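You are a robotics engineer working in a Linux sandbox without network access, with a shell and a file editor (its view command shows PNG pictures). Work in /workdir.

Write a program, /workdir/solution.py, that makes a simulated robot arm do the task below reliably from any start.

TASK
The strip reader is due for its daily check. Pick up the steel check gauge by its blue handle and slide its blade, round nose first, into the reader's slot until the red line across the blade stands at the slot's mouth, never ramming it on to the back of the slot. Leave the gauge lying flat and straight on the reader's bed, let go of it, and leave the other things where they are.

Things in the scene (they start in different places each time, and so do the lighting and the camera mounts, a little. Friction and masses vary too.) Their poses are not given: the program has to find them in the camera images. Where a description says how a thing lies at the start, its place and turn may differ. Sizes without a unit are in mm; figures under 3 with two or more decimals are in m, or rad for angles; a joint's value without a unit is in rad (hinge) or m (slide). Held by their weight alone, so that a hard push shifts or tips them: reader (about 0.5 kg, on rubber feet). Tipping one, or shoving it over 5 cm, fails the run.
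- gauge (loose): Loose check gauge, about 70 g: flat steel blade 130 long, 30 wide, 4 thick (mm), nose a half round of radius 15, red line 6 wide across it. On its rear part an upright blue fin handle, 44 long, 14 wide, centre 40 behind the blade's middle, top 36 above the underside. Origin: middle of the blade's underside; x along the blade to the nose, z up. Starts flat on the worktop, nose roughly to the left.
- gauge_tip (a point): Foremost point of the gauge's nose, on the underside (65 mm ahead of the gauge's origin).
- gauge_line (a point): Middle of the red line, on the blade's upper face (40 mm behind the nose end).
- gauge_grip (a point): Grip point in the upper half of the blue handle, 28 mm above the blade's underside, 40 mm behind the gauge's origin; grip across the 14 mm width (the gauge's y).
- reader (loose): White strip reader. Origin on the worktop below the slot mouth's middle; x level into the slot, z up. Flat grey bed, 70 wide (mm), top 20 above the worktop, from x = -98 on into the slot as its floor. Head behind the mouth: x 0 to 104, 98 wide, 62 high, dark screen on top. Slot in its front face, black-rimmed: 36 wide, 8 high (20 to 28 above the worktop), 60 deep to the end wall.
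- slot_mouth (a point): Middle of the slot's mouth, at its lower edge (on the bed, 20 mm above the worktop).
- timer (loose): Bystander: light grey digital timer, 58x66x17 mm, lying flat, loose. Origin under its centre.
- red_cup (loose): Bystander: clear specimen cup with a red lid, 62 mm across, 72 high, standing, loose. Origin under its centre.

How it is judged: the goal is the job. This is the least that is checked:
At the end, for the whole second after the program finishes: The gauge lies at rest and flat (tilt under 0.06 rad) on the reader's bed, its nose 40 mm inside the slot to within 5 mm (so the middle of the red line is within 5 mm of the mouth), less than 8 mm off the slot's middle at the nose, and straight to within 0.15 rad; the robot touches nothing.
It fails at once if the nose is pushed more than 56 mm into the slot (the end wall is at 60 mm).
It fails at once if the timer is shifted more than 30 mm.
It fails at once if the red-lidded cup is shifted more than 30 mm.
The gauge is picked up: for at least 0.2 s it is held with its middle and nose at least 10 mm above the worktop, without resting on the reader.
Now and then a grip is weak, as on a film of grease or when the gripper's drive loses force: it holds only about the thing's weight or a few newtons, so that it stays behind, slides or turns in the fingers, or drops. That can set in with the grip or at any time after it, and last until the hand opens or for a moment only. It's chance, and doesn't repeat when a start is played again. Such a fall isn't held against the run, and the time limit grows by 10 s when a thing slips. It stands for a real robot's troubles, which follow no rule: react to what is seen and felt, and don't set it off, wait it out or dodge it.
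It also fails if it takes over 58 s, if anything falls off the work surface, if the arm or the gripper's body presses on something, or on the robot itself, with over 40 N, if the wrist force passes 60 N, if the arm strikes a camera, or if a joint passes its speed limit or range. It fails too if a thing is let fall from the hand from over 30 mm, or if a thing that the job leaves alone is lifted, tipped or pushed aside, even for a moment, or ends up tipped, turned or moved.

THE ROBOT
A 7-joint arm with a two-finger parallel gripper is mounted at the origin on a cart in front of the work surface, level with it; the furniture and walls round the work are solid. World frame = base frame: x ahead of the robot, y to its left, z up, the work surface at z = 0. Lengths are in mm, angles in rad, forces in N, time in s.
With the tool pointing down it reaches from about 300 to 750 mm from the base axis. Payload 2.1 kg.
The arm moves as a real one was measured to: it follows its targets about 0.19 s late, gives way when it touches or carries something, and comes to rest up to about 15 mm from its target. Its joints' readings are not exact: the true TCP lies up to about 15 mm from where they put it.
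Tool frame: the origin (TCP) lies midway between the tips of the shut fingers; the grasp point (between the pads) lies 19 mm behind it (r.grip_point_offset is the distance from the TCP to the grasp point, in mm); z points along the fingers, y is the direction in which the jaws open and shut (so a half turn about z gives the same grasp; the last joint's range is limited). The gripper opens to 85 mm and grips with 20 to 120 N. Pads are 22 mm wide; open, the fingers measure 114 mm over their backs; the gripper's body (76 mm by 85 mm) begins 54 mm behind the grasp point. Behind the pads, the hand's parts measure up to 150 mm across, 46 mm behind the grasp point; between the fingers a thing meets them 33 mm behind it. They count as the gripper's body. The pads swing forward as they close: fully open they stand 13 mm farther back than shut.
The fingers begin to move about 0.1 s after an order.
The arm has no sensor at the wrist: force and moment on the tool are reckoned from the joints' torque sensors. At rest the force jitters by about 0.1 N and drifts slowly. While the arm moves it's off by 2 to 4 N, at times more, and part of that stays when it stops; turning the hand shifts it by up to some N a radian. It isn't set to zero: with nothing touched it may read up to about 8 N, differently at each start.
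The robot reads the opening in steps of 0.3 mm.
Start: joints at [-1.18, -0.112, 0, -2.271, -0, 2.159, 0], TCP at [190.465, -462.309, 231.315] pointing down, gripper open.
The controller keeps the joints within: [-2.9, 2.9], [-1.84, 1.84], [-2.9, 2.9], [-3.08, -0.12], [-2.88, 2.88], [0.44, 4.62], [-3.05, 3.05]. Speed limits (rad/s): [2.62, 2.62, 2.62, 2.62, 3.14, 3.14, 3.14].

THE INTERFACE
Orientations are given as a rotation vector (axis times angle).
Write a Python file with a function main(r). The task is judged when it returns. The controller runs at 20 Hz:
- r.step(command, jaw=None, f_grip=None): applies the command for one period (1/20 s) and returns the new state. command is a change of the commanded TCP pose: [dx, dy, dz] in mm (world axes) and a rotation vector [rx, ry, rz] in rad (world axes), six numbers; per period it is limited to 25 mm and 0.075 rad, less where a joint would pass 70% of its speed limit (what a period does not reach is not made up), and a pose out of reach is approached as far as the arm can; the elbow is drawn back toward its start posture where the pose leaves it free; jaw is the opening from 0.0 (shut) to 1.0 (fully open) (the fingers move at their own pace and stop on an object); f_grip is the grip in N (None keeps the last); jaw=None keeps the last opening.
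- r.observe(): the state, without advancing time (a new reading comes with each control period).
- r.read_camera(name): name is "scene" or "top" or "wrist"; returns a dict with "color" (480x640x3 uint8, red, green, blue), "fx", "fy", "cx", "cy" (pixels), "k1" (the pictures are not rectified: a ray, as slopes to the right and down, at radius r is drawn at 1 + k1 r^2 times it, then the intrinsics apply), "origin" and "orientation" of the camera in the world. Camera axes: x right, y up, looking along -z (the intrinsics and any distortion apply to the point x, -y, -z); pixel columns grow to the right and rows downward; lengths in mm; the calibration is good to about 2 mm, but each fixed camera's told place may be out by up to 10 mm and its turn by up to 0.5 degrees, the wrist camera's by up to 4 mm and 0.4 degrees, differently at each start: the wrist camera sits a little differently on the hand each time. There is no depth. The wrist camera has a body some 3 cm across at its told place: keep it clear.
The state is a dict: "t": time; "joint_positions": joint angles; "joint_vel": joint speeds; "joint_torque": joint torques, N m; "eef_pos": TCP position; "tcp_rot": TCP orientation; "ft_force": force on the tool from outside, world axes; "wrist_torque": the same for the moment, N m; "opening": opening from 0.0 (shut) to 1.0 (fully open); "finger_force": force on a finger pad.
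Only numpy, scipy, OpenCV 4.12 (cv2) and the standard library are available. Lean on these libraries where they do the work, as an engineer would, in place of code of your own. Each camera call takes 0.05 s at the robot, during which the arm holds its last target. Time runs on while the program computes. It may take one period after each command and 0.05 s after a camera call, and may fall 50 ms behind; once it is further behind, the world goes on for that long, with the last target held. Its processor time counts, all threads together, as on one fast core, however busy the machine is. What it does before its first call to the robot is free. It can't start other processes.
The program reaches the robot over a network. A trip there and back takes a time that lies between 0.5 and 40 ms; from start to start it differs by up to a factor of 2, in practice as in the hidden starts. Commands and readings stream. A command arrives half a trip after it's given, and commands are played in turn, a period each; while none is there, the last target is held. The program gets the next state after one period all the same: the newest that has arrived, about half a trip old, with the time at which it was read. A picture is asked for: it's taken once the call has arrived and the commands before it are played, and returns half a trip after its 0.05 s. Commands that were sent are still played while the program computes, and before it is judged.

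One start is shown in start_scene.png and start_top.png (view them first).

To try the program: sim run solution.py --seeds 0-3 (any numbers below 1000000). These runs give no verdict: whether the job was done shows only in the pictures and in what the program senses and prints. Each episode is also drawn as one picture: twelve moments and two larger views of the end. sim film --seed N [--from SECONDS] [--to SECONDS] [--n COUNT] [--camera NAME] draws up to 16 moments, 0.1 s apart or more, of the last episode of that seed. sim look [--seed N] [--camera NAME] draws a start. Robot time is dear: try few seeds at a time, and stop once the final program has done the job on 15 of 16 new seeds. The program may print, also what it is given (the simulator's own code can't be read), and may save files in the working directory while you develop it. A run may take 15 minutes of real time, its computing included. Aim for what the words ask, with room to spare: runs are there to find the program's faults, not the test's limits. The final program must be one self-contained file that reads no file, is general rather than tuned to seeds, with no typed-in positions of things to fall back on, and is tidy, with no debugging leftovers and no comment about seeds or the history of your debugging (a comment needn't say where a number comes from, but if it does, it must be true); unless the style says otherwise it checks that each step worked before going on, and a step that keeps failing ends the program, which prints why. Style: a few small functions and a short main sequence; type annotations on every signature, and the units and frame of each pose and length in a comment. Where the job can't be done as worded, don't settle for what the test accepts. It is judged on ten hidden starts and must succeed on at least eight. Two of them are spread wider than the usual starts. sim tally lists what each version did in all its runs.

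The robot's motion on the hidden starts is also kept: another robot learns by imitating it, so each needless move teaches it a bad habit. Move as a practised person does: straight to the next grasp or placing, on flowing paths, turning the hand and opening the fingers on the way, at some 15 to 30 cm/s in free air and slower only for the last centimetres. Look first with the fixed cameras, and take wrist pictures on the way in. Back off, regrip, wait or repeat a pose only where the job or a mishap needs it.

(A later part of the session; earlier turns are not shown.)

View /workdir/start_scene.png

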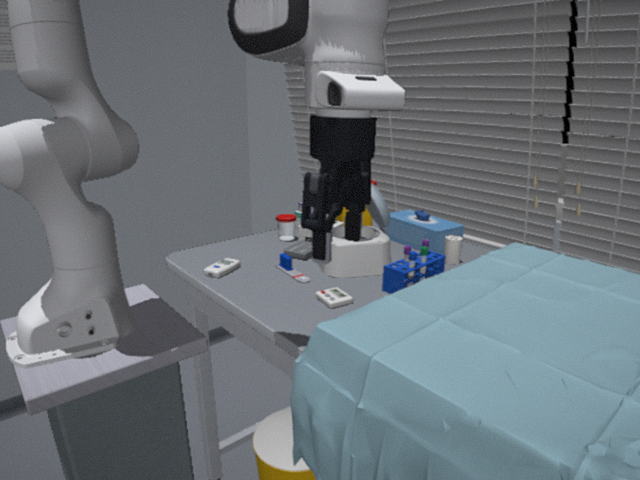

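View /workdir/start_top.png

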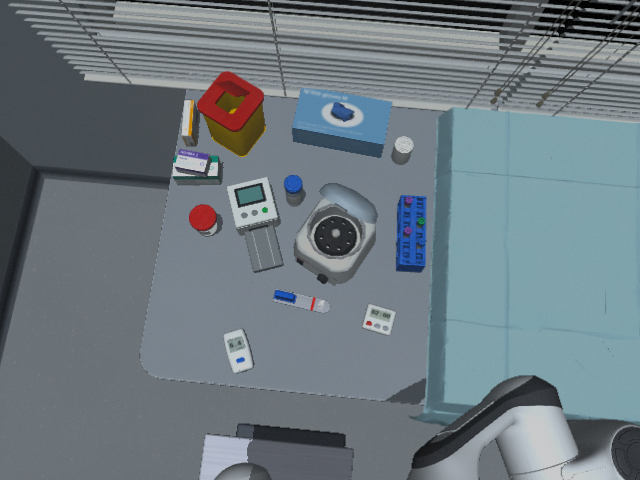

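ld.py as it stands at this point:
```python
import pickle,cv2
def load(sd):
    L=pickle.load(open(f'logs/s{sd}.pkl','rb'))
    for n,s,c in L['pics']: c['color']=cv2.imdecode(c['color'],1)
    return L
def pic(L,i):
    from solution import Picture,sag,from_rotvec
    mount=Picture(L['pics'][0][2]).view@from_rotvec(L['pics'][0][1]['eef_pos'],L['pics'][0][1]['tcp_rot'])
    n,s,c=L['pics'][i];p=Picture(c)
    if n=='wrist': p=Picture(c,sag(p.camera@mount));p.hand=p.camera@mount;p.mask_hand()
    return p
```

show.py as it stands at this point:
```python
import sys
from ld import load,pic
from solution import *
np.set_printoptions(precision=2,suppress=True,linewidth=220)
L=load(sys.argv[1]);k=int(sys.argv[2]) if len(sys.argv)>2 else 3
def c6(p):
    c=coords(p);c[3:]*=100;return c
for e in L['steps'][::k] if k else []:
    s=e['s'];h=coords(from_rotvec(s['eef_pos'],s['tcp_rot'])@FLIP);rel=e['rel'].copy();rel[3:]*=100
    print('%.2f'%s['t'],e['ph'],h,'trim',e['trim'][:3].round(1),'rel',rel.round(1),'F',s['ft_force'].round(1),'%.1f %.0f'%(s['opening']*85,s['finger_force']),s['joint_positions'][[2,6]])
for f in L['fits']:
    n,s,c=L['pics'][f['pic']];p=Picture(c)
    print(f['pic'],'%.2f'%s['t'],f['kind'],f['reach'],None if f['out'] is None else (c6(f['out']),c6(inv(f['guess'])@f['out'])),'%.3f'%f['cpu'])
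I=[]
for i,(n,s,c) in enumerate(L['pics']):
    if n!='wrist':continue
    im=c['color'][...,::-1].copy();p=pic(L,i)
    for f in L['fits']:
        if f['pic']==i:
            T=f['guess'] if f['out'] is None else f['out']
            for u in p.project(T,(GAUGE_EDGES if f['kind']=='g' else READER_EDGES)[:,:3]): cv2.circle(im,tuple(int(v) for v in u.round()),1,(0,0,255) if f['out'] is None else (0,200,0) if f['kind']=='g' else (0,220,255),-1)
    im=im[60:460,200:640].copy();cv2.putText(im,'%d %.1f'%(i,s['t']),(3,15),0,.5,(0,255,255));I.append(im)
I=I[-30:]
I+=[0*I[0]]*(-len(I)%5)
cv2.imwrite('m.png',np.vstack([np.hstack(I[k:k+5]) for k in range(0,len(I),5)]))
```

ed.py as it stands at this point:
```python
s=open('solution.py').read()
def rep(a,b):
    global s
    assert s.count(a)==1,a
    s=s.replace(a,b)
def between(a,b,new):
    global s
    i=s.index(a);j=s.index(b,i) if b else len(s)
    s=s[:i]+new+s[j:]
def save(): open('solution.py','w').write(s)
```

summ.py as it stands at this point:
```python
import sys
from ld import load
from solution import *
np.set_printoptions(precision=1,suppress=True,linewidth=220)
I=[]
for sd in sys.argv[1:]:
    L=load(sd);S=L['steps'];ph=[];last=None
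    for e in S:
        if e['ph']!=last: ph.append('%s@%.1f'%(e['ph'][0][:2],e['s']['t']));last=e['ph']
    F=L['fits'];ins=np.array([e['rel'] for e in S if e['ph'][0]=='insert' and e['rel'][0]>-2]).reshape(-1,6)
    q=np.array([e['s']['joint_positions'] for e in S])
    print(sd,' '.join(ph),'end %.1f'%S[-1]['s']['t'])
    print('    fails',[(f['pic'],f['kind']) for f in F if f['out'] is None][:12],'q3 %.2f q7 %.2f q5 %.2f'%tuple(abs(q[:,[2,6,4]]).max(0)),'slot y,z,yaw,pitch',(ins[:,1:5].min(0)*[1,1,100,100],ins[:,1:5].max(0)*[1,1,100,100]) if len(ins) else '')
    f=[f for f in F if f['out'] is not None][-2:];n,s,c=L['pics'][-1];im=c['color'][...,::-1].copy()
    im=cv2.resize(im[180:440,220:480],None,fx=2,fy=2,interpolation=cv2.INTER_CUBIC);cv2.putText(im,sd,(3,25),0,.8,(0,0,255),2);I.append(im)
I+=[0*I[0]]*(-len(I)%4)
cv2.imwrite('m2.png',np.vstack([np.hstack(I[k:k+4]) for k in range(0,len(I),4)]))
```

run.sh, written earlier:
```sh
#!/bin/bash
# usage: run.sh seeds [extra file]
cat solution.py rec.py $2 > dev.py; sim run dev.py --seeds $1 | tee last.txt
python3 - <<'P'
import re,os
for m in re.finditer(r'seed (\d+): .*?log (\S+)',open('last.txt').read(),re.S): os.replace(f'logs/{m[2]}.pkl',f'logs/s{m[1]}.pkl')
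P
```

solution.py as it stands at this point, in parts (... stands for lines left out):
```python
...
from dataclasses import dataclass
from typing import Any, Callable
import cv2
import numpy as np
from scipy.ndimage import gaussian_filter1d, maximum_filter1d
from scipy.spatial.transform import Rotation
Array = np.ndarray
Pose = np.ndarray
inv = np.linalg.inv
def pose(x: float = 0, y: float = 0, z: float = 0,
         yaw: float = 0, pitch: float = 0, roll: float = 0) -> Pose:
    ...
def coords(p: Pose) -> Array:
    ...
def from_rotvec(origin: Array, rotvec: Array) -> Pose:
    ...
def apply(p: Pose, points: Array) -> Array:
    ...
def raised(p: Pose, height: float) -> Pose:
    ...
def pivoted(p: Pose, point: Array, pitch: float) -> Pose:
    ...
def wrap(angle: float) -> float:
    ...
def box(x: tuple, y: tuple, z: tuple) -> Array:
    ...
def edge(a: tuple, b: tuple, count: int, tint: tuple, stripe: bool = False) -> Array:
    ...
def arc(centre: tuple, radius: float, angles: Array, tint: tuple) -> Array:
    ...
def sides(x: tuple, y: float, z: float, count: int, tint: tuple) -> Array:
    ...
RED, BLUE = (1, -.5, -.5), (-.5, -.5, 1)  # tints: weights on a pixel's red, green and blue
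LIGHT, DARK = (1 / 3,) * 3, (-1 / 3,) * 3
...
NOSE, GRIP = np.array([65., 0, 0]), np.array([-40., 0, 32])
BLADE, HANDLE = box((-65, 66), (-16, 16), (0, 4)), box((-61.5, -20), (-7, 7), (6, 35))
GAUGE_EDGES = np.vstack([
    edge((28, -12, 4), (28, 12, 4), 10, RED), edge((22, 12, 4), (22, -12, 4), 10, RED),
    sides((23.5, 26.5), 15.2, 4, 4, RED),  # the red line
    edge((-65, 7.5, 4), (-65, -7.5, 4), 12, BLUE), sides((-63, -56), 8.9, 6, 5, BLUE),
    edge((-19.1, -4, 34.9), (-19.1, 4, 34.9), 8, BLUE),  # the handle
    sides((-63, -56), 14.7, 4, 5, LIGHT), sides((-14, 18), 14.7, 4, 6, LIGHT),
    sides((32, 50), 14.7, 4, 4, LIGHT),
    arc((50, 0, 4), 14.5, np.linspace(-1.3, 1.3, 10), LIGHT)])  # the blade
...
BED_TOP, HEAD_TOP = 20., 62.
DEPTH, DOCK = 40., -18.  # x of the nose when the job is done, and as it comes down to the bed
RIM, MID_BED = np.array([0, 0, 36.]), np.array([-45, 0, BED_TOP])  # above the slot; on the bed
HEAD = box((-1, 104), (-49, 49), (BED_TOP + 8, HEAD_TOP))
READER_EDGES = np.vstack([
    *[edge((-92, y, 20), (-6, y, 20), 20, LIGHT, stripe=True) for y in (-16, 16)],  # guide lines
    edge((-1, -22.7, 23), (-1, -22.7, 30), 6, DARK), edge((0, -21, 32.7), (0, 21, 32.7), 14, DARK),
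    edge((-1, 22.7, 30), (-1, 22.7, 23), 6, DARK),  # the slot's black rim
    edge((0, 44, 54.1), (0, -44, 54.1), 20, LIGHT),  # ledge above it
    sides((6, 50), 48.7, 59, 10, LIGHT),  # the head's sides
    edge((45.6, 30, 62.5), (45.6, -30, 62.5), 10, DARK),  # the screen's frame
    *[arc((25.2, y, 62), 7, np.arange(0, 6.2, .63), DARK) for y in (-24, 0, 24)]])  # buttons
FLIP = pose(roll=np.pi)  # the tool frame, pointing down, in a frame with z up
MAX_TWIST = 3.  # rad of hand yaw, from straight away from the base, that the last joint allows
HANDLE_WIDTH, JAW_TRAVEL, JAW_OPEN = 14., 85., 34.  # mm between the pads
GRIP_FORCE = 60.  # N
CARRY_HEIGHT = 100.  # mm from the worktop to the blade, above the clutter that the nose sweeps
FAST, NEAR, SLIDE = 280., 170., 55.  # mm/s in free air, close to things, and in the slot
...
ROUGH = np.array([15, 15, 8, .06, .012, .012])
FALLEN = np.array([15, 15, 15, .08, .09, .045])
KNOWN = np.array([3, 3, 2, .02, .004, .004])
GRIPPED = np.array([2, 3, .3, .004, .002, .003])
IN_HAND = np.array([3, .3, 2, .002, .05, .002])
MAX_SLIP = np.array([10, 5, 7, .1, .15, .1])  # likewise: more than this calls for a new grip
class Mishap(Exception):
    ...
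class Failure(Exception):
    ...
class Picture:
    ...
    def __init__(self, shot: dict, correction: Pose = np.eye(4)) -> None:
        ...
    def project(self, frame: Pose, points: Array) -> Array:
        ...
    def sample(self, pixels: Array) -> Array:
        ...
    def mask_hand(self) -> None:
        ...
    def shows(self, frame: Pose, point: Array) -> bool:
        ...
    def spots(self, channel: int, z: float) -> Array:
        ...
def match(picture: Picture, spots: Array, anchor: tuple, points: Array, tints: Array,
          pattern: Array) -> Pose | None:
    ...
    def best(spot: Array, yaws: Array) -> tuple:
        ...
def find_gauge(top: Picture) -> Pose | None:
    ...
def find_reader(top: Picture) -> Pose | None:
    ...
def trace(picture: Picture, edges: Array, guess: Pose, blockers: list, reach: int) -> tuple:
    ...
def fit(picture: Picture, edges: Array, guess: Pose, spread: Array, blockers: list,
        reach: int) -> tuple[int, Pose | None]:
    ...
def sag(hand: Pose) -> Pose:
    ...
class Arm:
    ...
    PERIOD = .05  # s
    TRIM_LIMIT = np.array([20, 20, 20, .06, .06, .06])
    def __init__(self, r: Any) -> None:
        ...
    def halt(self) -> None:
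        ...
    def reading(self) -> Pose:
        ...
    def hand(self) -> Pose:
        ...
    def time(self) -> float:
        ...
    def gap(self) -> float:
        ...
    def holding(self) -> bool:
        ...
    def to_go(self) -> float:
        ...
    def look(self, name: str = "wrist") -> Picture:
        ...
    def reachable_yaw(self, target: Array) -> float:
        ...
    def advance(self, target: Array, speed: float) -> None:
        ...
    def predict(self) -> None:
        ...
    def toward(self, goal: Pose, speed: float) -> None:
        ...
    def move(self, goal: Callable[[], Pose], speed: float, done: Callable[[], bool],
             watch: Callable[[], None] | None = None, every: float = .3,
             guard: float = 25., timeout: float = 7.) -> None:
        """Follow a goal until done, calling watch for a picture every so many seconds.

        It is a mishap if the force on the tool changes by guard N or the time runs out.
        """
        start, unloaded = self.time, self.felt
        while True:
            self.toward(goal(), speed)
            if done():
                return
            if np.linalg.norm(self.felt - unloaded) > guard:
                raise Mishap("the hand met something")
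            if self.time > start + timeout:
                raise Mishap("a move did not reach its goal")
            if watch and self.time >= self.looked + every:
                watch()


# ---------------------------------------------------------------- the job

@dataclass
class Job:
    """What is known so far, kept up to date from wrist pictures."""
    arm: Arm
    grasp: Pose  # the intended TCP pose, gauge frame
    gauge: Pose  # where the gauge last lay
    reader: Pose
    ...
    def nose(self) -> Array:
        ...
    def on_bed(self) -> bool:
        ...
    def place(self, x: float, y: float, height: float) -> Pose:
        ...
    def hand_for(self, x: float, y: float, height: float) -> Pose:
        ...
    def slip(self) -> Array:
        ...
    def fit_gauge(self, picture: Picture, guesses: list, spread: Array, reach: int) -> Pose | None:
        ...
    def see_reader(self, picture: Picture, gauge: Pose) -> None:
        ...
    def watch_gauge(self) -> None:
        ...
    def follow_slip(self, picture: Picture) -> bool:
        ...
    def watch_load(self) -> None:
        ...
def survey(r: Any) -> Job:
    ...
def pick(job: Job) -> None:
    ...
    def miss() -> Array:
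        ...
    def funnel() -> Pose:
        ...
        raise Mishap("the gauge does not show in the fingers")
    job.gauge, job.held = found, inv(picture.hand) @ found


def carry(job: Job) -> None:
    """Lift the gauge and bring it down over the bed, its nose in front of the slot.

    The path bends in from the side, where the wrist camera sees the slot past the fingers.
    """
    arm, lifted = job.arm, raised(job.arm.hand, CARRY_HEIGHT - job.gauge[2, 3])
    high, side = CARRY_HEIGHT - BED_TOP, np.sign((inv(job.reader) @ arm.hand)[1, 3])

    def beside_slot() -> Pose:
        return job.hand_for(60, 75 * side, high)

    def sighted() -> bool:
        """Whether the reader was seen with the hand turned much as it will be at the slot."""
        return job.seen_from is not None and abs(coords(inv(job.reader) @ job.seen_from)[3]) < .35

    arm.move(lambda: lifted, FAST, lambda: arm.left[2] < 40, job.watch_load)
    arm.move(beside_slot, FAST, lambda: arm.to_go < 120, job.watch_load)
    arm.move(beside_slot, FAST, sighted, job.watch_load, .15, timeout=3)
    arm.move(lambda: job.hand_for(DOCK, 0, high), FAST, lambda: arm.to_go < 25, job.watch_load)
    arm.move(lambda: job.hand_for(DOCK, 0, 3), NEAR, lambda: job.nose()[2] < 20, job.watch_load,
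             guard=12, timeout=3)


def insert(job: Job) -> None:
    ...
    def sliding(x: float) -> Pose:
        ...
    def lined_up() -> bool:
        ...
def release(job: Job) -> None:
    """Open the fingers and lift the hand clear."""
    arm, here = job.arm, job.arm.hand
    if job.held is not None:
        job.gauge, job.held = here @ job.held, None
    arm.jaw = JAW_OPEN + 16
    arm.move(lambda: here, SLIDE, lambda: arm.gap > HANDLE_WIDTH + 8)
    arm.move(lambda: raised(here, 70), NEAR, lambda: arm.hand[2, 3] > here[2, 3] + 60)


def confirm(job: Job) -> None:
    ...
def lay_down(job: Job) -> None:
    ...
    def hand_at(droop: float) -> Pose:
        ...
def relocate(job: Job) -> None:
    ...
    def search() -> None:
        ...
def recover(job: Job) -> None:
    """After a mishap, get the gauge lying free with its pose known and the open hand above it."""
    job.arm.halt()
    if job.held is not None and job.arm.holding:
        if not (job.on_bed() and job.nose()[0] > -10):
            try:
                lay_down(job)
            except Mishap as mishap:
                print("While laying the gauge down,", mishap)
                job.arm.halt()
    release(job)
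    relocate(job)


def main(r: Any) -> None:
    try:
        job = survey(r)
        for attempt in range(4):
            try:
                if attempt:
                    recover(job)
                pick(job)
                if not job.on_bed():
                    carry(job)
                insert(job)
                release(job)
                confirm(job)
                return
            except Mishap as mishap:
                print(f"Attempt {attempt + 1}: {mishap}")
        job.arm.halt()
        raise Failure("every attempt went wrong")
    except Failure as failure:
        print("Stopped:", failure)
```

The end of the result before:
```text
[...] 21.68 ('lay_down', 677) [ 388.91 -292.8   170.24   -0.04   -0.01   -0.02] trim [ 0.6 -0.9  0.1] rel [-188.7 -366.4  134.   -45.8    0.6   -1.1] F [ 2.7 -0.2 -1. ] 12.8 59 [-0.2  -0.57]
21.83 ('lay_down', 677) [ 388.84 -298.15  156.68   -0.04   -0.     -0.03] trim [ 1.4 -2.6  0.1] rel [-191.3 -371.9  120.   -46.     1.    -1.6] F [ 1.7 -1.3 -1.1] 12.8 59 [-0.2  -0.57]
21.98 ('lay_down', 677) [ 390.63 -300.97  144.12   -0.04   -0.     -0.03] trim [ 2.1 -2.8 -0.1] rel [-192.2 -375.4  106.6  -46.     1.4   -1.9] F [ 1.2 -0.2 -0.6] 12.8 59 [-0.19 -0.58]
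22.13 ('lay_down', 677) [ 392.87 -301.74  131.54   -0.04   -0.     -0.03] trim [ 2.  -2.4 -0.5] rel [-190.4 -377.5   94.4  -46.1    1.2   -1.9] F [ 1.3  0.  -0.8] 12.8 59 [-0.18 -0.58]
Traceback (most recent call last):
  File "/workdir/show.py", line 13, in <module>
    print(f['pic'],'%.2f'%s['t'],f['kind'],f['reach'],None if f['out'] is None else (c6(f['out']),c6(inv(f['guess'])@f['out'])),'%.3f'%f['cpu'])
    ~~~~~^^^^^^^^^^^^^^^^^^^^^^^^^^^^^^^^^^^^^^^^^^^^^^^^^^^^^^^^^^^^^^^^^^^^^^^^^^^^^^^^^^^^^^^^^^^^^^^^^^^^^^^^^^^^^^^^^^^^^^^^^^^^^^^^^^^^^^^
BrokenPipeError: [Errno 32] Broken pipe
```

```bash
cd /workdir && python3 - <<'P'
from ld import *
from solution import *
np.set_printoptions(precision=2,suppress=True,linewidth=200)
L=load(53)
for f in L['fits']:
    if f['kind']=='r' or f['pic']>len(L['pics'])-25: print(f['pic'],round(L['pics'][f['pic']][1]['t'],2),f['kind'],f['reach'],coords(f['guess']),f['out'] is not None)
I=[]
for i in (14,18,24):
    p=pic(L,i);im=p.color[...,::-1].copy();im[p.clear==0]//=2;im[p.clear==0,0]=120
    R=[f for f in L['fits'] if f['kind']=='r']
    top=pic(L,1);T=find_reader(top)
    for u in p.project(T,np.vstack([READER_EDGES[:,:3],RIM])): cv2.circle(im,tuple(int(v) for v in u.round()),1,(0,0,255),-1)
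    I.append(im)
I.append(top.color[...,::-1])
cv2.imwrite('m.png',np.vstack([np.hstack(I[:2]),np.hstack(I[2:])]))
P
```

View /workdir/m.png

View /workdir/pics/film_22_53.png

```text
63 19.26 g 16 [535.44  49.15  97.83   0.42   0.02  -0.  ] True
64 19.42 g 16 [535.4   49.33  97.76   0.42   0.02  -0.  ] True
65 21.28 g 16 [ 427.35 -253.92  168.84   -0.     -0.01   -0.01] True
66 24.4 g 50 [ 420.92 -295.41    2.24   -0.05    0.     -0.01] True
67 24.67 g 50 [ 420.46 -295.88   -1.63   -0.04    0.     -0.01] True
68 24.93 g 12 [ 420.61 -296.07   -1.37   -0.04    0.     -0.02] True
69 25.19 g 12 [ 420.72 -296.03   -1.91   -0.04    0.     -0.02] True
70 25.46 g 12 [ 420.7  -295.83   -1.93   -0.04    0.     -0.02] True
71 25.72 g 12 [ 420.74 -295.39   -1.62   -0.04    0.     -0.02] True
72 25.98 g 12 [ 420.7  -295.2    -1.74   -0.04    0.     -0.02] True
73 26.25 g 12 [ 420.5  -295.26   -1.63   -0.04    0.01   -0.01] True
74 26.82 g 20 [ 420.48 -295.02   -1.65   -0.04    0.01   -0.01] True
75 27.13 g 16 [ 422.1  -296.64   -0.52   -0.04    0.     -0.01] True
76 27.44 g 16 [ 426.75 -296.58   45.28   -0.04    0.01   -0.01] True
76 27.44 g 16 [ 429.09 -296.65   48.41   -0.04   -0.07   -0.01] True
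76 27.44 g 16 [ 426.63 -296.58   45.14   -0.04    0.01   -0.01] True
76 27.44 g 16 [ 423.92 -296.49   42.07   -0.04    0.09   -0.01] True
76 27.44 g 16 [ 420.97 -296.39   39.23   -0.04    0.17   -0.01] True
76 27.44 g 16 [ 417.8  -296.28   36.63   -0.04    0.25   -0.01] True
76 27.44 g 16 [ 414.43 -296.15   34.3    -0.04    0.33   -0.01] True
76 27.44 g 16 [ 410.89 -296.02   32.24   -0.05    0.41   -0.01] False
76 27.44 g 16 [ 407.2  -295.88   30.48   -0.05    0.49   -0.01] False
76 27.44 g 16 [ 403.38 -295.73   29.01   -0.05    0.57   -0.01] False
76 27.44 g 16 [ 399.45 -295.58   27.86   -0.05    0.65   -0.01] False
76 27.44 g 16 [ 395.44 -295.41   27.02   -0.05    0.73   -0.01] False
76 27.44 g 16 [ 391.38 -295.25   26.5    -0.05    0.81   -0.01] False
76 27.44 g 16 [ 387.29 -295.08   26.32   -0.05    0.89   -0.01] False
76 27.44 g 16 [ 383.2  -294.9    26.46   -0.05    0.97   -0.01] False
77 28.81 g 50 [ 449.74 -260.45   95.08    0.03    0.04   -0.01] False
79 29.08 g 50 [ 409.5  -293.42    0.      0.07    0.      0.  ] True
80 29.35 g 12 [ 409.67 -293.96   -0.41    0.08    0.02   -0.01] True
81 29.62 g 12 [ 409.77 -293.52   -0.66    0.08    0.01   -0.01] True
82 29.88 g 12 [ 410.22 -292.82   -1.57    0.08    0.01   -0.01] True
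83 30.14 g 12 [ 410.2  -292.3    -1.77    0.08    0.     -0.01] True
84 30.41 g 12 [ 410.25 -291.9    -1.73    0.08    0.     -0.01] True
85 30.82 g 20 [ 410.41 -293.72   -1.29    0.09   -0.     -0.02] True
86 31.13 g 16 [ 412.07 -295.14   -0.28    0.09   -0.01   -0.02] True
```

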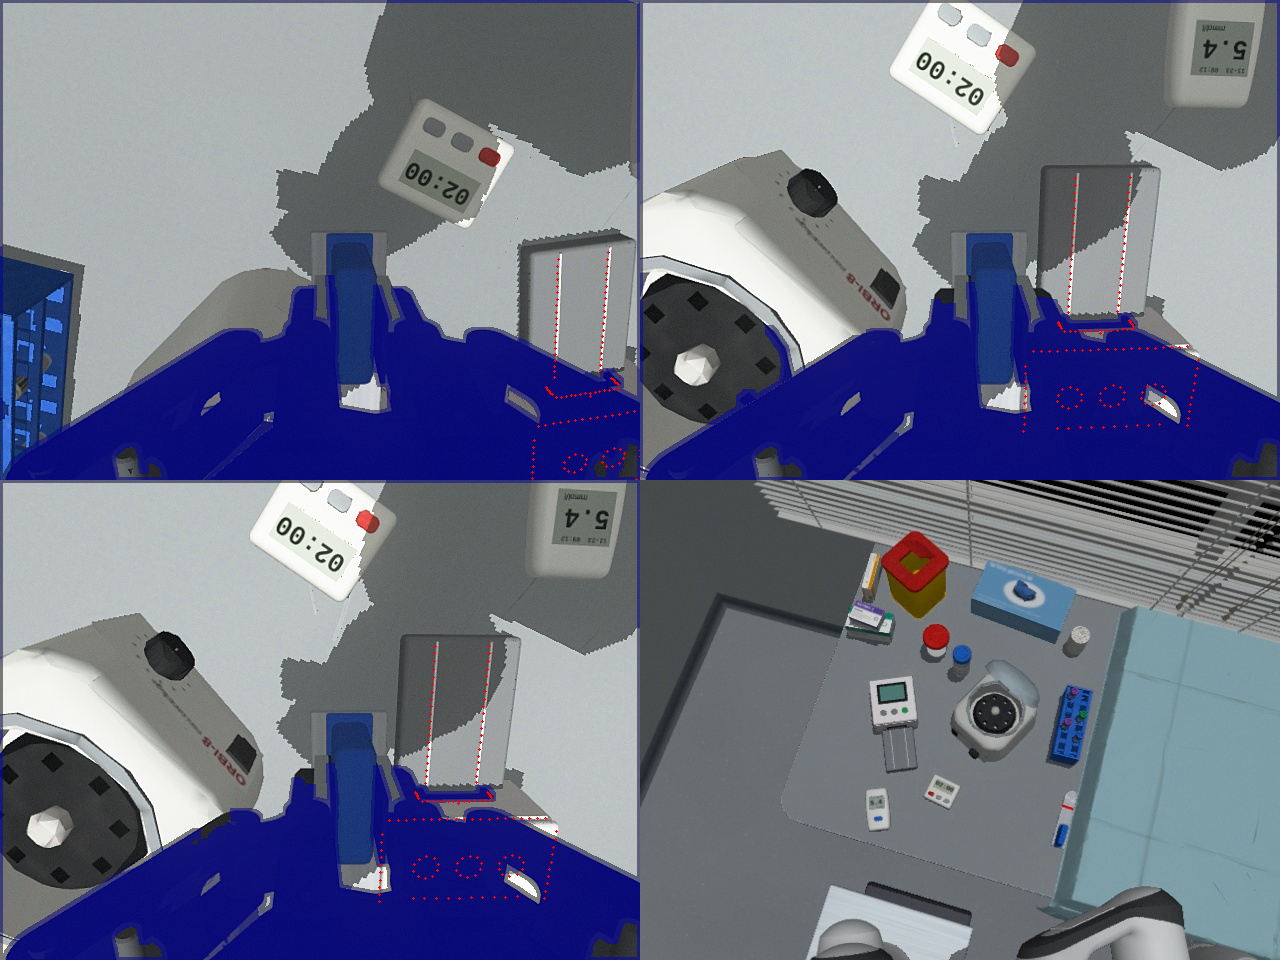

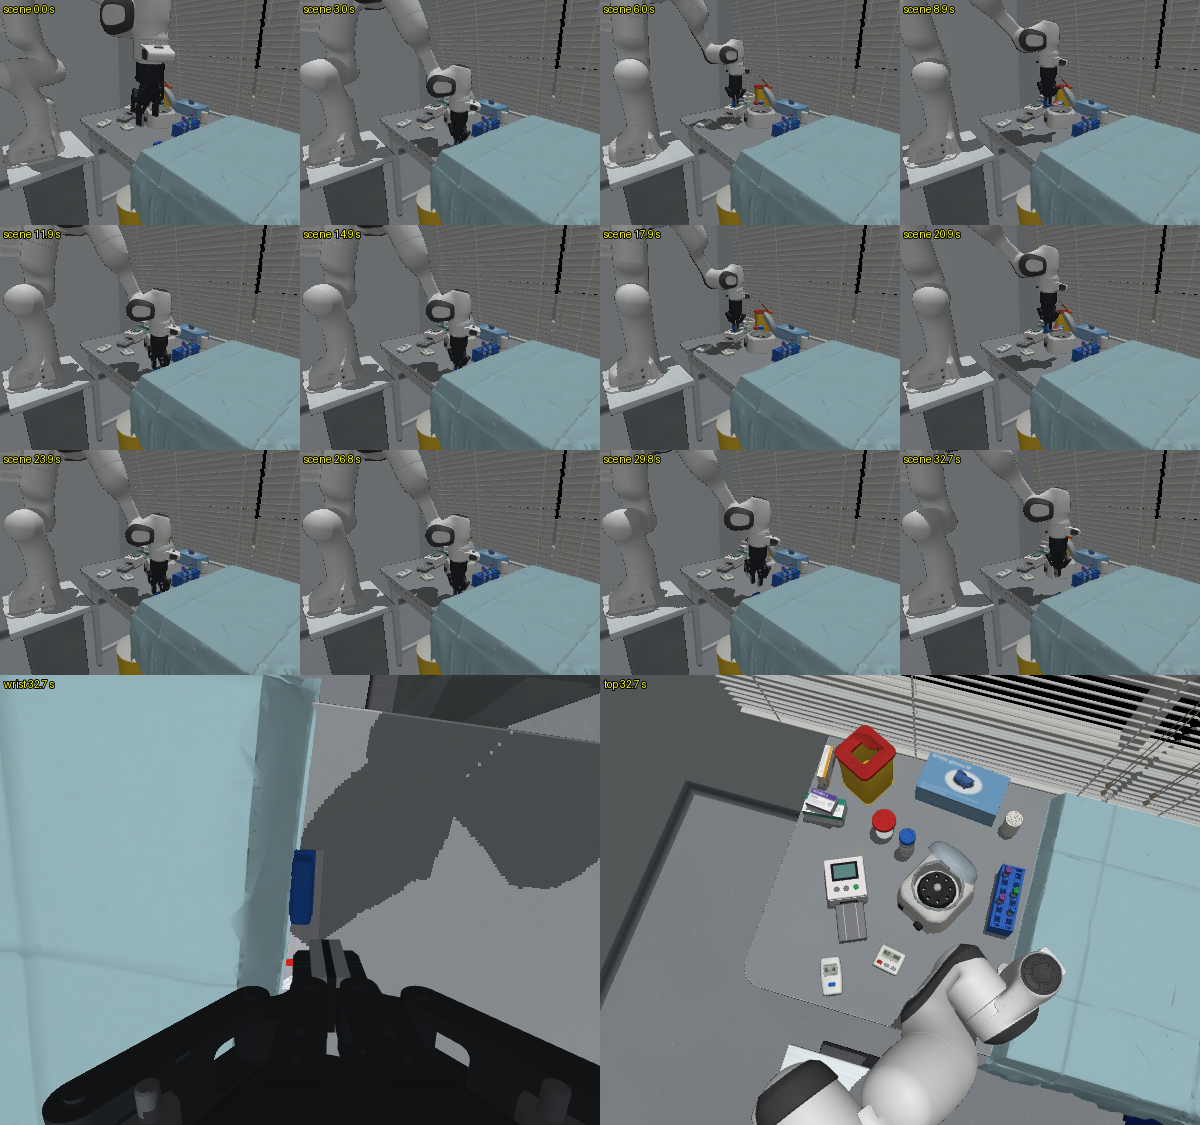

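```bash
cd /workdir && python3 show.py 53 1 2>/dev/null | awk '$1>26.5 && $1<28.0 || $1>30.6 && $1<32' | grep "^[0-9.]* (" | cut -c1-200
cat > t2.py <<'P'
from ld import *
from solution import *
for tilt,hi in ((0,80),(.15,80),(0,110)):
  print('tilt',tilt,hi)
  for sd in (53,100,101,102,103,104,105):
    L=load(sd);f=[f for f in L['fits'] if f['reach']==20][0];p=pic(L,f['pic']);G=f['out'];row=[]
    for y in (-130,-100,-75,-50,50,75,100,130):
        for x in range(-60,150,3):
            R=G@inv(pivoted(pose(x-65,y,20+hi),GRIP,-tilt))
            if all(p.shows(R,np.array([0,v,36.])) for v in (-10,0,10)): 
                last=x
                if all(p.shows(G@inv(pivoted(pose(x+d-65,y,20+hi),GRIP,-tilt)),np.array([0,0,36.])) for d in(10,20,30)): break
        row.append(x)
    print(sd,row,coords(inv(G)@p.camera).round(2))
P
python3 t2.py
```

```bash
cd /workdir && sim film --seed 53 --from 26.6 --to 32.5 --n 16 --camera wrist
```

```text
26.55 ('pick', 573) [ 388.17 -300.06   21.08   -0.04   -0.     -0.02] trim [-1.2 -0.8 -1.9] rel [-193.5 -372.7  -20.   -46.5    0.5   -1.3] F [ 1.6 -0.7  0.3] 34.1 0 [-0.05 -0.6 ]
26.60 ('pick', 573) [ 388.08 -299.94   20.84   -0.04   -0.     -0.02] trim [-0.9 -0.8 -2.1] rel [-193.5 -372.7  -20.   -46.5    0.5   -1.3] F [ 1.7 -0.6  0.3] 29.2 0 [-0.05 -0.6 ]
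26.65 ('pick', 573) [ 388.08 -299.9    20.74   -0.04   -0.     -0.02] trim [-0.7 -0.9 -2.3] rel [-193.5 -372.7  -20.   -46.5    0.5   -1.3] F [ 1.6 -0.7  0.4] 21.9 0 [-0.05 -0.6 ]
26.70 ('pick', 573) [ 388.19 -299.93   20.73   -0.04   -0.     -0.02] trim [-0.4 -1.  -2.5] rel [-193.5 -372.7  -20.   -46.5    0.5   -1.3] F [ 1.5 -0.8  0.6] 14.6 0 [-0.05 -0.6 ]
26.75 ('pick', 573) [ 388.76 -300.38   21.36   -0.04   -0.01   -0.02] trim [-0.2 -1.1 -2.6] rel [-193.5 -372.7  -20.   -46.5    0.5   -1.3] F [ 1.1 -0.8 -0.1] 12.8 59 [-0.05 -0.6 ]
26.87 ('carry', 601) [ 388.84 -300.44   20.99   -0.04   -0.01   -0.02] trim [-0.  -1.2 -2.8] rel [-193.1 -373.5  -20.   -46.3    0.6   -1.3] F [ 0.8 -0.   1.1] 12.8 60 [-0.05 -0.6 ]
26.92 ('carry', 601) [ 388.88 -300.46   21.     -0.04   -0.01   -0.02] trim [ 0.1 -1.2 -2.9] rel [-193.1 -373.6  -20.4  -46.3    0.5   -1.3] F [ 0.9 -0.4  1.6] 12.8 60 [-0.04 -0.6 ]
26.97 ('carry', 601) [ 388.89 -300.48   21.02   -0.04   -0.01   -0.02] trim [ 0.3 -1.2 -3. ] rel [-193.1 -373.6  -20.3  -46.3    0.5   -1.3] F [0.8 0.1 1. ] 12.8 60 [-0.04 -0.6 ]
27.02 ('carry', 601) [ 389.01 -300.55   21.21   -0.04   -0.01   -0.02] trim [ 0.4 -1.2 -3. ] rel [-193.1 -373.6  -20.3  -46.3    0.5   -1.3] F [ 0.8  0.  -1.4] 12.8 59 [-0.04 -0.6 ]
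27.07 ('carry', 601) [ 389.49 -300.87   22.12   -0.04   -0.01   -0.03] trim [ 0.5 -1.2 -2.8] rel [-193.  -373.8  -20.1  -46.3    0.5   -1.3] F [ 0.9  0.3 -2.2] 12.8 59 [-0.04 -0.6 ]
27.18 ('carry', 601) [ 391.55 -302.22   30.57   -0.04   -0.01   -0.03] trim [ 0.4 -1.1 -2.4] rel [-192.6 -374.3  -19.2  -46.4    0.4   -1.4] F [ 1.2 -0.4 -3.6] 12.8 59 [-0.04 -0.6 ]
27.23 ('carry', 602) [ 392.44 -302.72   36.81   -0.04   -0.02   -0.03] trim [ 0.1 -0.8 -1.7] rel [-191.2 -376.6  -10.2  -46.4   -0.1   -1.7] F [ 1.9 -0.5 -3.4] 12.8 59 [-0.04 -0.6 ]
27.28 ('carry', 602) [ 392.66 -302.67   44.51   -0.04   -0.01   -0.03] trim [-0.5 -0.5 -0.8] rel [-190.5 -377.6   -3.8  -46.4   -0.3   -1.8] F [ 2.2 -0.2 -4.7] 12.8 59 [-0.04 -0.6 ]
27.33 ('carry', 602) [ 392.48 -301.93   54.49   -0.04   -0.01   -0.02] trim [-1.1 -0.1  0.2] rel [-190.3 -377.8    3.7  -46.5   -0.1   -1.6] F [ 0.8 -0.  -4.6] 12.8 59 [-0.04 -0.6 ]
27.38 ('carry', 602) [ 393.3  -300.76   66.38   -0.04   -0.01   -0.02] trim [-1.6  0.3  1.2] rel [-190.1 -377.1   13.2  -46.4    0.3   -1.2] F [ 0.4 -1.8 -3.7] 13.7 13 [-0.04 -0.6 ]
27.49 ('carry', 602) [ 400.04 -295.45   93.75   -0.02   -0.01   -0.02] trim [-2.2  0.7  2.1] rel [-190.3 -375.7   17.3  -46.3    7.2   -0.8] F [ 0.9 -0.4 -1.5] 13.7 7 [-0.03 -0.6 ]
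27.54 ('carry', 602) [ 403.76 -291.53  104.18   -0.01   -0.02   -0.02] trim [-3.1  1.   2.2] rel [-180.9 -372.6   45.3  -44.6    6.5   -0.9] F [ 1.5 -1.6 -1.2] 13.1 0 [-0.02 -0.6 ]
27.59 ('carry', 602) [ 408.32 -286.38  112.43    0.     -0.03   -0.03] trim [-4.1  1.3  2. ] rel [-175.3 -370.    56.4  -43.6    5.9   -1.1] F [ 2.2 -3.4  0.9] 5.2 0 [-0.01 -0.6 ]
27.64 ('carry', 602) [ 413.16 -277.94  117.71    0.02   -0.04   -0.03] trim [-5.2  1.7  1.6] rel [-168.3 -366.1   65.5  -42.1    5.1   -1.5] F [ 2.3 -3.4 -0.9] 0.3 0 [ 0.01 -0.61]
27.69 ('carry', 602) [ 417.04 -266.05  120.05    0.04   -0.04   -0.02] trim [-6.4  2.1  1.2] rel [-159.6 -359.    71.8  -40.4    4.1   -1.6] F [ 1.3 -3.2 -0.7] 0.0 0 [ 0.02 -0.61]
27.74 ('release', 633) [ 420.39 -251.74  120.54    0.05   -0.04   -0.02] trim [0. 0. 0.] rel [-150.6 -348.1   74.8  -38.6    3.6   -1.3] F [ 0.7 -2.6 -0.3] 0.0 0 [ 0.03 -0.61]
27.79 ('release', 633) [ 423.3  -236.64  120.14    0.08   -0.04   -0.01] trim [-0.4 -1.7 -0.1] rel [-150.6 -348.1   74.8  -38.6    3.6   -1.3] F [ 0.7 -1.2 -0.3] 0.0 0 [ 0.05 -0.61]
27.84 ('release', 633) [ 425.22 -225.42  119.74    0.08   -0.04   -0.01] trim [-1.2 -5.  -0.1] rel [-150.6 -348.1   74.8  -38.6    3.6   -1.3] F [ 0.6  2.  -0. ] 4.6 0 [ 0.06 -0.59]
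27.89 ('release', 633) [ 426.   -222.07  119.88    0.07   -0.04   -0.01] trim [-2.1 -9.3 -0. ] rel [-150.6 -348.1   74.8  -38.6    3.6   -1.3] F [ 1.5  2.7 -0.2] 11.9 0 [ 0.06 -0.57]
27.94 ('release', 633) [ 424.91 -227.    120.65    0.06   -0.04   -0.01] trim [ -3.1 -13.5   0. ] rel [-150.6 -348.1   74.8  -38.6    3.6   -1.3] F [ 1.7  2.8 -1.8] 19.5 0 [ 0.05 -0.57]
27.99 ('release', 633) [ 422.04 -237.82  121.95    0.04   -0.04   -0.02] trim [ -4.  -16.9  -0. ] rel [-150.6 -348.1   74.8  -38.6    3.6   -1.3] F [ 1.9  1.8 -1.3] 26.8 0 [ 0.04 -0.57]
30.61 ('pick', 573) [ 378.67 -303.12   21.85    0.09   -0.01   -0.03] trim [-1.4 -3.6 -0.8] rel [-198.3 -357.8  -19.1  -33.8   -0.3   -1.3] F [ 1.8  0.1 -0.6] 29.2 0 [-0.03 -0.73]
30.66 ('pick', 573) [ 378.9  -303.51   21.95    0.09   -0.01   -0.03] trim [-1.2 -3.6 -1. ] rel [-198.3 -357.8  -19.1  -33.8   -0.3   -1.3] F [ 2.2 -0.2 -0.5] 21.9 0 [-0.03 -0.74]
30.71 ('pick', 573) [ 379.07 -303.78   21.98    0.09   -0.01   -0.03] trim [-1.1 -3.5 -1.3] rel [-198.3 -357.8  -19.1  -33.8   -0.3   -1.3] F [ 1.9 -1.4 -0.3] 14.6 1 [-0.03 -0.74]
30.76 ('pick', 573) [ 379.67 -304.38   22.46    0.09   -0.01   -0.03] trim [-1.  -3.3 -1.5] rel [-198.3 -357.8  -19.1  -33.8   -0.3   -1.3] F [ 2.4 -0.7 -0.3] 12.8 59 [-0.03 -0.74]
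30.87 ('carry', 601) [ 379.78 -304.53   22.25    0.09   -0.01   -0.03] trim [-1.  -3.1 -1.8] rel [-198.3 -360.3  -19.1  -33.3   -0.3   -1.7] F [1.5 0.  1.6] 12.8 59 [-0.03 -0.74]
30.92 ('carry', 601) [ 379.79 -304.54   22.25    0.09   -0.01   -0.03] trim [-1.  -2.9 -2.1] rel [-198.2 -360.5  -19.2  -33.2   -0.4   -1.7] F [ 2.1 -0.1  0.7] 12.8 59 [-0.03 -0.74]
30.97 ('carry', 601) [ 379.8  -304.54   22.27    0.09   -0.01   -0.03] trim [-1.  -2.6 -2.3] rel [-198.2 -360.5  -19.2  -33.2   -0.4   -1.7] F [ 2.2 -0.2  0.4] 12.8 59 [-0.03 -0.74]
31.02 ('carry', 601) [ 379.83 -304.57   22.34    0.09   -0.01   -0.03] trim [-1.  -2.4 -2.5] rel [-198.2 -360.5  -19.1  -33.2   -0.4   -1.7] F [ 2.1 -0.3 -1.9] 13.7 11 [-0.03 -0.74]
31.07 ('carry', 601) [ 380.22 -304.87   23.09    0.09   -0.01   -0.03] trim [-1.1 -2.1 -2.5] rel [-198.2 -360.6  -19.1  -33.2   -0.4   -1.7] F [ 1.6 -0.2 -2.3] 14.0 2 [-0.03 -0.74]
31.18 ('carry', 601) [ 382.34 -306.43   31.45    0.09   -0.02   -0.04] trim [-1.2 -1.9 -2.2] rel [-198.2 -361.   -19.4  -33.3   -0.6   -1.8] F [ 1.5 -0.2 -2.8] 14.0 2 [-0.03 -0.74]
31.23 ('carry', 601) [ 383.17 -307.03   37.67    0.09   -0.02   -0.04] trim [-1.6 -1.5 -1.6] rel [-196.8 -363.5  -10.5  -33.3   -1.1   -2.3] F [ 1.  -0.2 -2.6] 14.0 2 [-0.03 -0.74]
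31.28 ('carry', 602) [ 383.25 -307.1    45.35    0.09   -0.02   -0.04] trim [-2.2 -1.  -0.9] rel [-196.2 -364.6   -4.1  -33.3   -1.3   -2.5] F [ 1.7 -0.7 -4.1] 13.7 0 [-0.03 -0.74]
31.33 ('carry', 602) [ 382.72 -306.68   55.34    0.09   -0.01   -0.03] trim [-2.8 -0.5  0. ] rel [-196.1 -364.8    3.5  -33.4   -1.2   -2.4] F [ 1.2 -0.5 -3.7] 7.9 0 [-0.03 -0.74]
31.38 ('carry', 602) [ 382.51 -306.24   67.27    0.09   -0.01   -0.03] trim [-3.3 -0.   0.9] rel [-196.4 -364.3   13.   -33.4   -0.8   -2. ] F [ 1.  -1.  -2.5] 0.6 0 [-0.03 -0.74]
tilt 0 80
53 [39, 51, 51, 78, 51, 45, 21, 15] [-111.27  -10.45  157.85    1.57    0.      2.86]
100 [27, 42, 42, 69, 42, 42, 27, 6] [-110.31  -11.07  157.31    1.57    0.      2.86]
101 [30, 42, 42, 72, 42, 42, 27, 6] [-109.42  -11.35  157.04    1.57    0.      2.86]
102 [42, 54, 54, 78, 54, 54, 42, 21] [-110.82  -10.4   157.12    1.57    0.      2.86]
103 [33, 42, 42, 60, 42, 42, 27, 3] [-108.88  -13.39  158.13    1.58    0.      2.86]
104 [18, 42, 42, 63, 42, 42, 18, -6] [-111.67  -10.07  158.36    1.57    0.      2.86]
105 [39, 51, 54, 78, 48, 48, 30, 9] [-109.89  -14.9   157.88    1.57    0.      2.87]
tilt 0.15 80
53 [21, 30, 30, 60, 30, 27, 0, -12] [-111.27  -10.45  157.85    1.57    0.      2.86]
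100 [9, 18, 21, 54, 18, 18, 6, -18] [-110.31  -11.07  157.31    1.57    0.      2.86]
101 [12, 21, 24, 54, 21, 21, 6, -18] [-109.42  -11.35  157.04    1.57    0.      2.86]
102 [21, 36, 36, 63, 33, 33, 21, 0] [-110.82  -10.4   157.12    1.57    0.      2.86]
103 [12, 21, 24, 39, 21, 21, 6, -18] [-108.88  -13.39  158.13    1.58    0.      2.86]
104 [-3, 21, 18, 51, 21, 21, 3, -27] [-111.67  -10.07  158.36    1.57    0.      2.86]
105 [21, 27, 33, 60, 27, 27, 9, -15] [-109.89  -14.9   157.88    1.57    0.      2.87]
tilt 0 110
53 [30, 33, 39, 66, 33, 33, 9, -6] [-111.27  -10.45  157.85    1.57    0.      2.86]
100 [18, 24, 30, 57, 24, 24, 15, -6] [-110.31  -11.07  157.31    1.57    0.      2.86]
101 [21, 24, 30, 60, 24, 24, 15, -6] [-109.42  -11.35  157.04    1.57    0.      2.86]
102 [33, 39, 42, 69, 39, 39, 30, 9] [-110.82  -10.4   157.12    1.57    0.      2.86]
103 [21, 24, 33, 45, 24, 24, 12, -9] [-108.88  -13.39  158.13    1.58    0.      2.86]
104 [12, 24, 30, 57, 24, 24, 18, -18] [-111.67  -10.07  158.36    1.57    0.      2.86]
105 [30, 33, 42, 66, 30, 30, 18, -3] [-109.89  -14.9   157.88    1.57    0.      2.87]
```

```text
picture: /workdir/pics/part_0_53.png
```

View /workdir/pics/part_0_53.png

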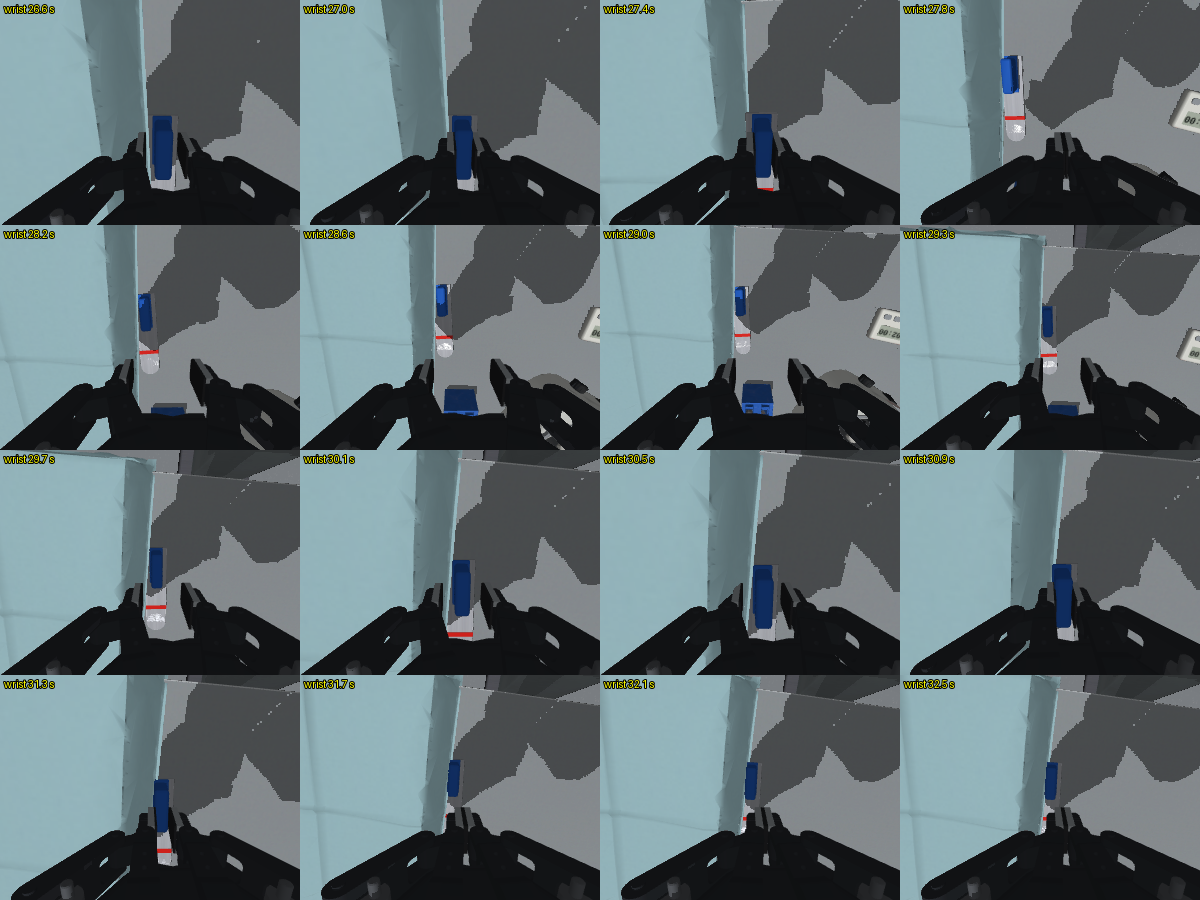

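```bash
cd /workdir && cat > e3.py <<'P'
from ed import *
rep('''    The path bends in from the side, where the wrist camera sees the slot past the fingers.
''','''    The path bends in from the side with the nose raised, so that the wrist camera sees the slot
    past the fingers.
''')
rep('''    def beside_slot() -> Pose:
        return job.hand_for(60, 75 * side, high)
''','''    def beside_slot(x: float) -> Pose:
        """TCP pose with the nose at about x (mm, reader frame)."""
        return pivoted(job.place(x, 75 * side, high), GRIP, -.18) @ inv(job.held)
''')
rep('''    arm.move(beside_slot, FAST, lambda: arm.to_go < 120, job.watch_load)
    arm.move(beside_slot, FAST, sighted, job.watch_load, .15, timeout=3)
''','''    arm.move(lambda: beside_slot(40), FAST, lambda: arm.to_go < 100, job.watch_load)
    start = arm.time
    arm.move(lambda: beside_slot(40 + 15 * (arm.time - start)), FAST, sighted, job.watch_load, .15,
             timeout=4)
''')
between("            if np.linalg.norm(self.felt - unloaded) > guard:","\n\n# ---------------------------------------------------------------- the job",'''            pressed = np.linalg.norm(self.felt - unloaded) > guard
            if pressed or self.time > start + timeout:
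                self.halt()
                raise Mishap("the hand met something" if pressed else "a move ran out of time")
            emptied = self.gap < HANDLE_WIDTH - 4
            if watch and (emptied or self.time >= self.looked + every):
                watch()
''')
rep('''    arm.move(lambda: raised(here, 70), NEAR, lambda: arm.hand[2, 3] > here[2, 3] + 60)
''','''    clear = raised(here, max(105 - here[2, 3], 0))
    arm.move(lambda: clear, NEAR, lambda: arm.hand[2, 3] > clear[2, 3] - 10)
''')
rep('''    job.arm.halt()
    if job.held is not None and job.arm.holding:''','''    if job.held is not None and job.arm.holding:''')
rep('''                print("While laying the gauge down,", mishap)
                job.arm.halt()
''','''                print("While laying the gauge down,", mishap)
''')
rep("range(4):\n            try","range(6):\n            try")
rep("""        job.arm.halt()
        raise Failure("every""","""        raise Failure("every""")
open('solution.py','w').write(__import__('ed').s)
P
python3 e3.py; ./run.sh 53,73,5,30; python3 summ.py 53 73 5 30
```

```text
seed 53: ran (10.89 s, 0.24 s of it while the program computed)
  peaks (forces smoothed over 0.04 s; joint_speed as a share of its limit): {'wrist_N': 4.8, 'joint_speed': 0.24}
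  printed:
    Done: the nose is 40.3 mm in, -1.5 mm off the middle and turned -0.001 rad
    log 1975_-1042
seed 73: ran (10.97 s, 0.33 s of it while the program computed)
  peaks (forces smoothed over 0.04 s; joint_speed as a share of its limit): {'wrist_N': 5.58, 'joint_speed': 0.23}
  printed:
    Done: the nose is 40.8 mm in, -2.6 mm off the middle and turned -0.005 rad
    log 1862_-826
seed 5: ran (22.01 s, 0.37 s of it while the program computed)
  peaks (forces smoothed over 0.04 s; joint_speed as a share of its limit): {'wrist_N': 4.23, 'joint_speed': 0.59}
  printed:
    Attempt 1: the gauge slipped in the fingers
    Done: the nose is 41.0 mm in, -1.1 mm off the middle and turned 0.001 rad
    log 1963_-708
seed 30: ran (12.44 s, 0.19 s of it while the program computed)
  peaks (forces smoothed over 0.04 s; joint_speed as a share of its limit): {'wrist_N': 3.76, 'joint_speed': 0.59}
  printed:
    Done: the nose is 40.2 mm in, 0.6 mm off the middle and turned -0.006 rad
    log 1837_-728
seed 5 drawn, picture: /workdir/pics/film_26_5.png
seed 30 drawn, picture: /workdir/pics/film_26_30.png
seed 53 drawn, picture: /workdir/pics/film_26_53.png
seed 73 drawn, picture: /workdir/pics/film_26_73.png
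4 run
53 pi@0.2 pi@1.1 pi@2.7 ca@3.1 ca@3.5 ca@4.6 ca@5.4 ca@5.9 in@6.7 in@7.2 re@8.4 re@8.6 end 9.3
    fails [(20, 'r'), (21, 'r')] q3 0.36 q7 0.76 q5 0.27 slot y,z,yaw,pitch (array([-0.6, -0.2, -0.1, -0.4]), array([0.5, 1. , 0.1, 0.8]))
73 pi@0.2 pi@1.0 pi@2.6 ca@3.0 ca@3.4 ca@4.6 ca@5.4 ca@6.0 in@6.7 in@7.3 re@8.4 re@8.6 end 9.3
    fails [(21, 'r'), (22, 'r')] q3 0.37 q7 0.75 q5 0.24 slot y,z,yaw,pitch (array([-1. ,  1.8,  0. , -1.5]), array([0. , 2.4, 0.2, 0.2]))
5 pi@0.2 pi@1.6 pi@3.1 ca@3.5 ca@3.9 la@5.3 la@5.5 la@7.0 re@9.2 re@9.4 pi@10.3 pi@10.3 pi@12.3 ca@12.7 ca@13.1 ca@15.3 ca@16.3 ca@16.7 in@17.5 in@18.1 re@19.4 re@19.6 end 20.3
    fails [(14, 'g'), (14, 'g'), (14, 'g'), (14, 'g'), (14, 'g')] q3 0.34 q7 2.76 q5 0.38 slot y,z,yaw,pitch (array([-0.7, -0.9, -1.3, -1.8]), array([ 0.3,  1.8, -0.2,  1.4]))
30 pi@0.2 pi@1.5 pi@3.0 ca@3.4 ca@3.8 ca@6.0 ca@7.1 ca@7.6 in@8.3 in@8.9 re@10.0 re@10.2 end 10.9
    fails [(25, 'r'), (26, 'r')] q3 0.32 q7 2.60 q5 0.32 slot y,z,yaw,pitch (array([ 0.3, -1.4, -0.6, -0.8]), array([ 0.8,  1.4, -0.1,  0.4]))
```

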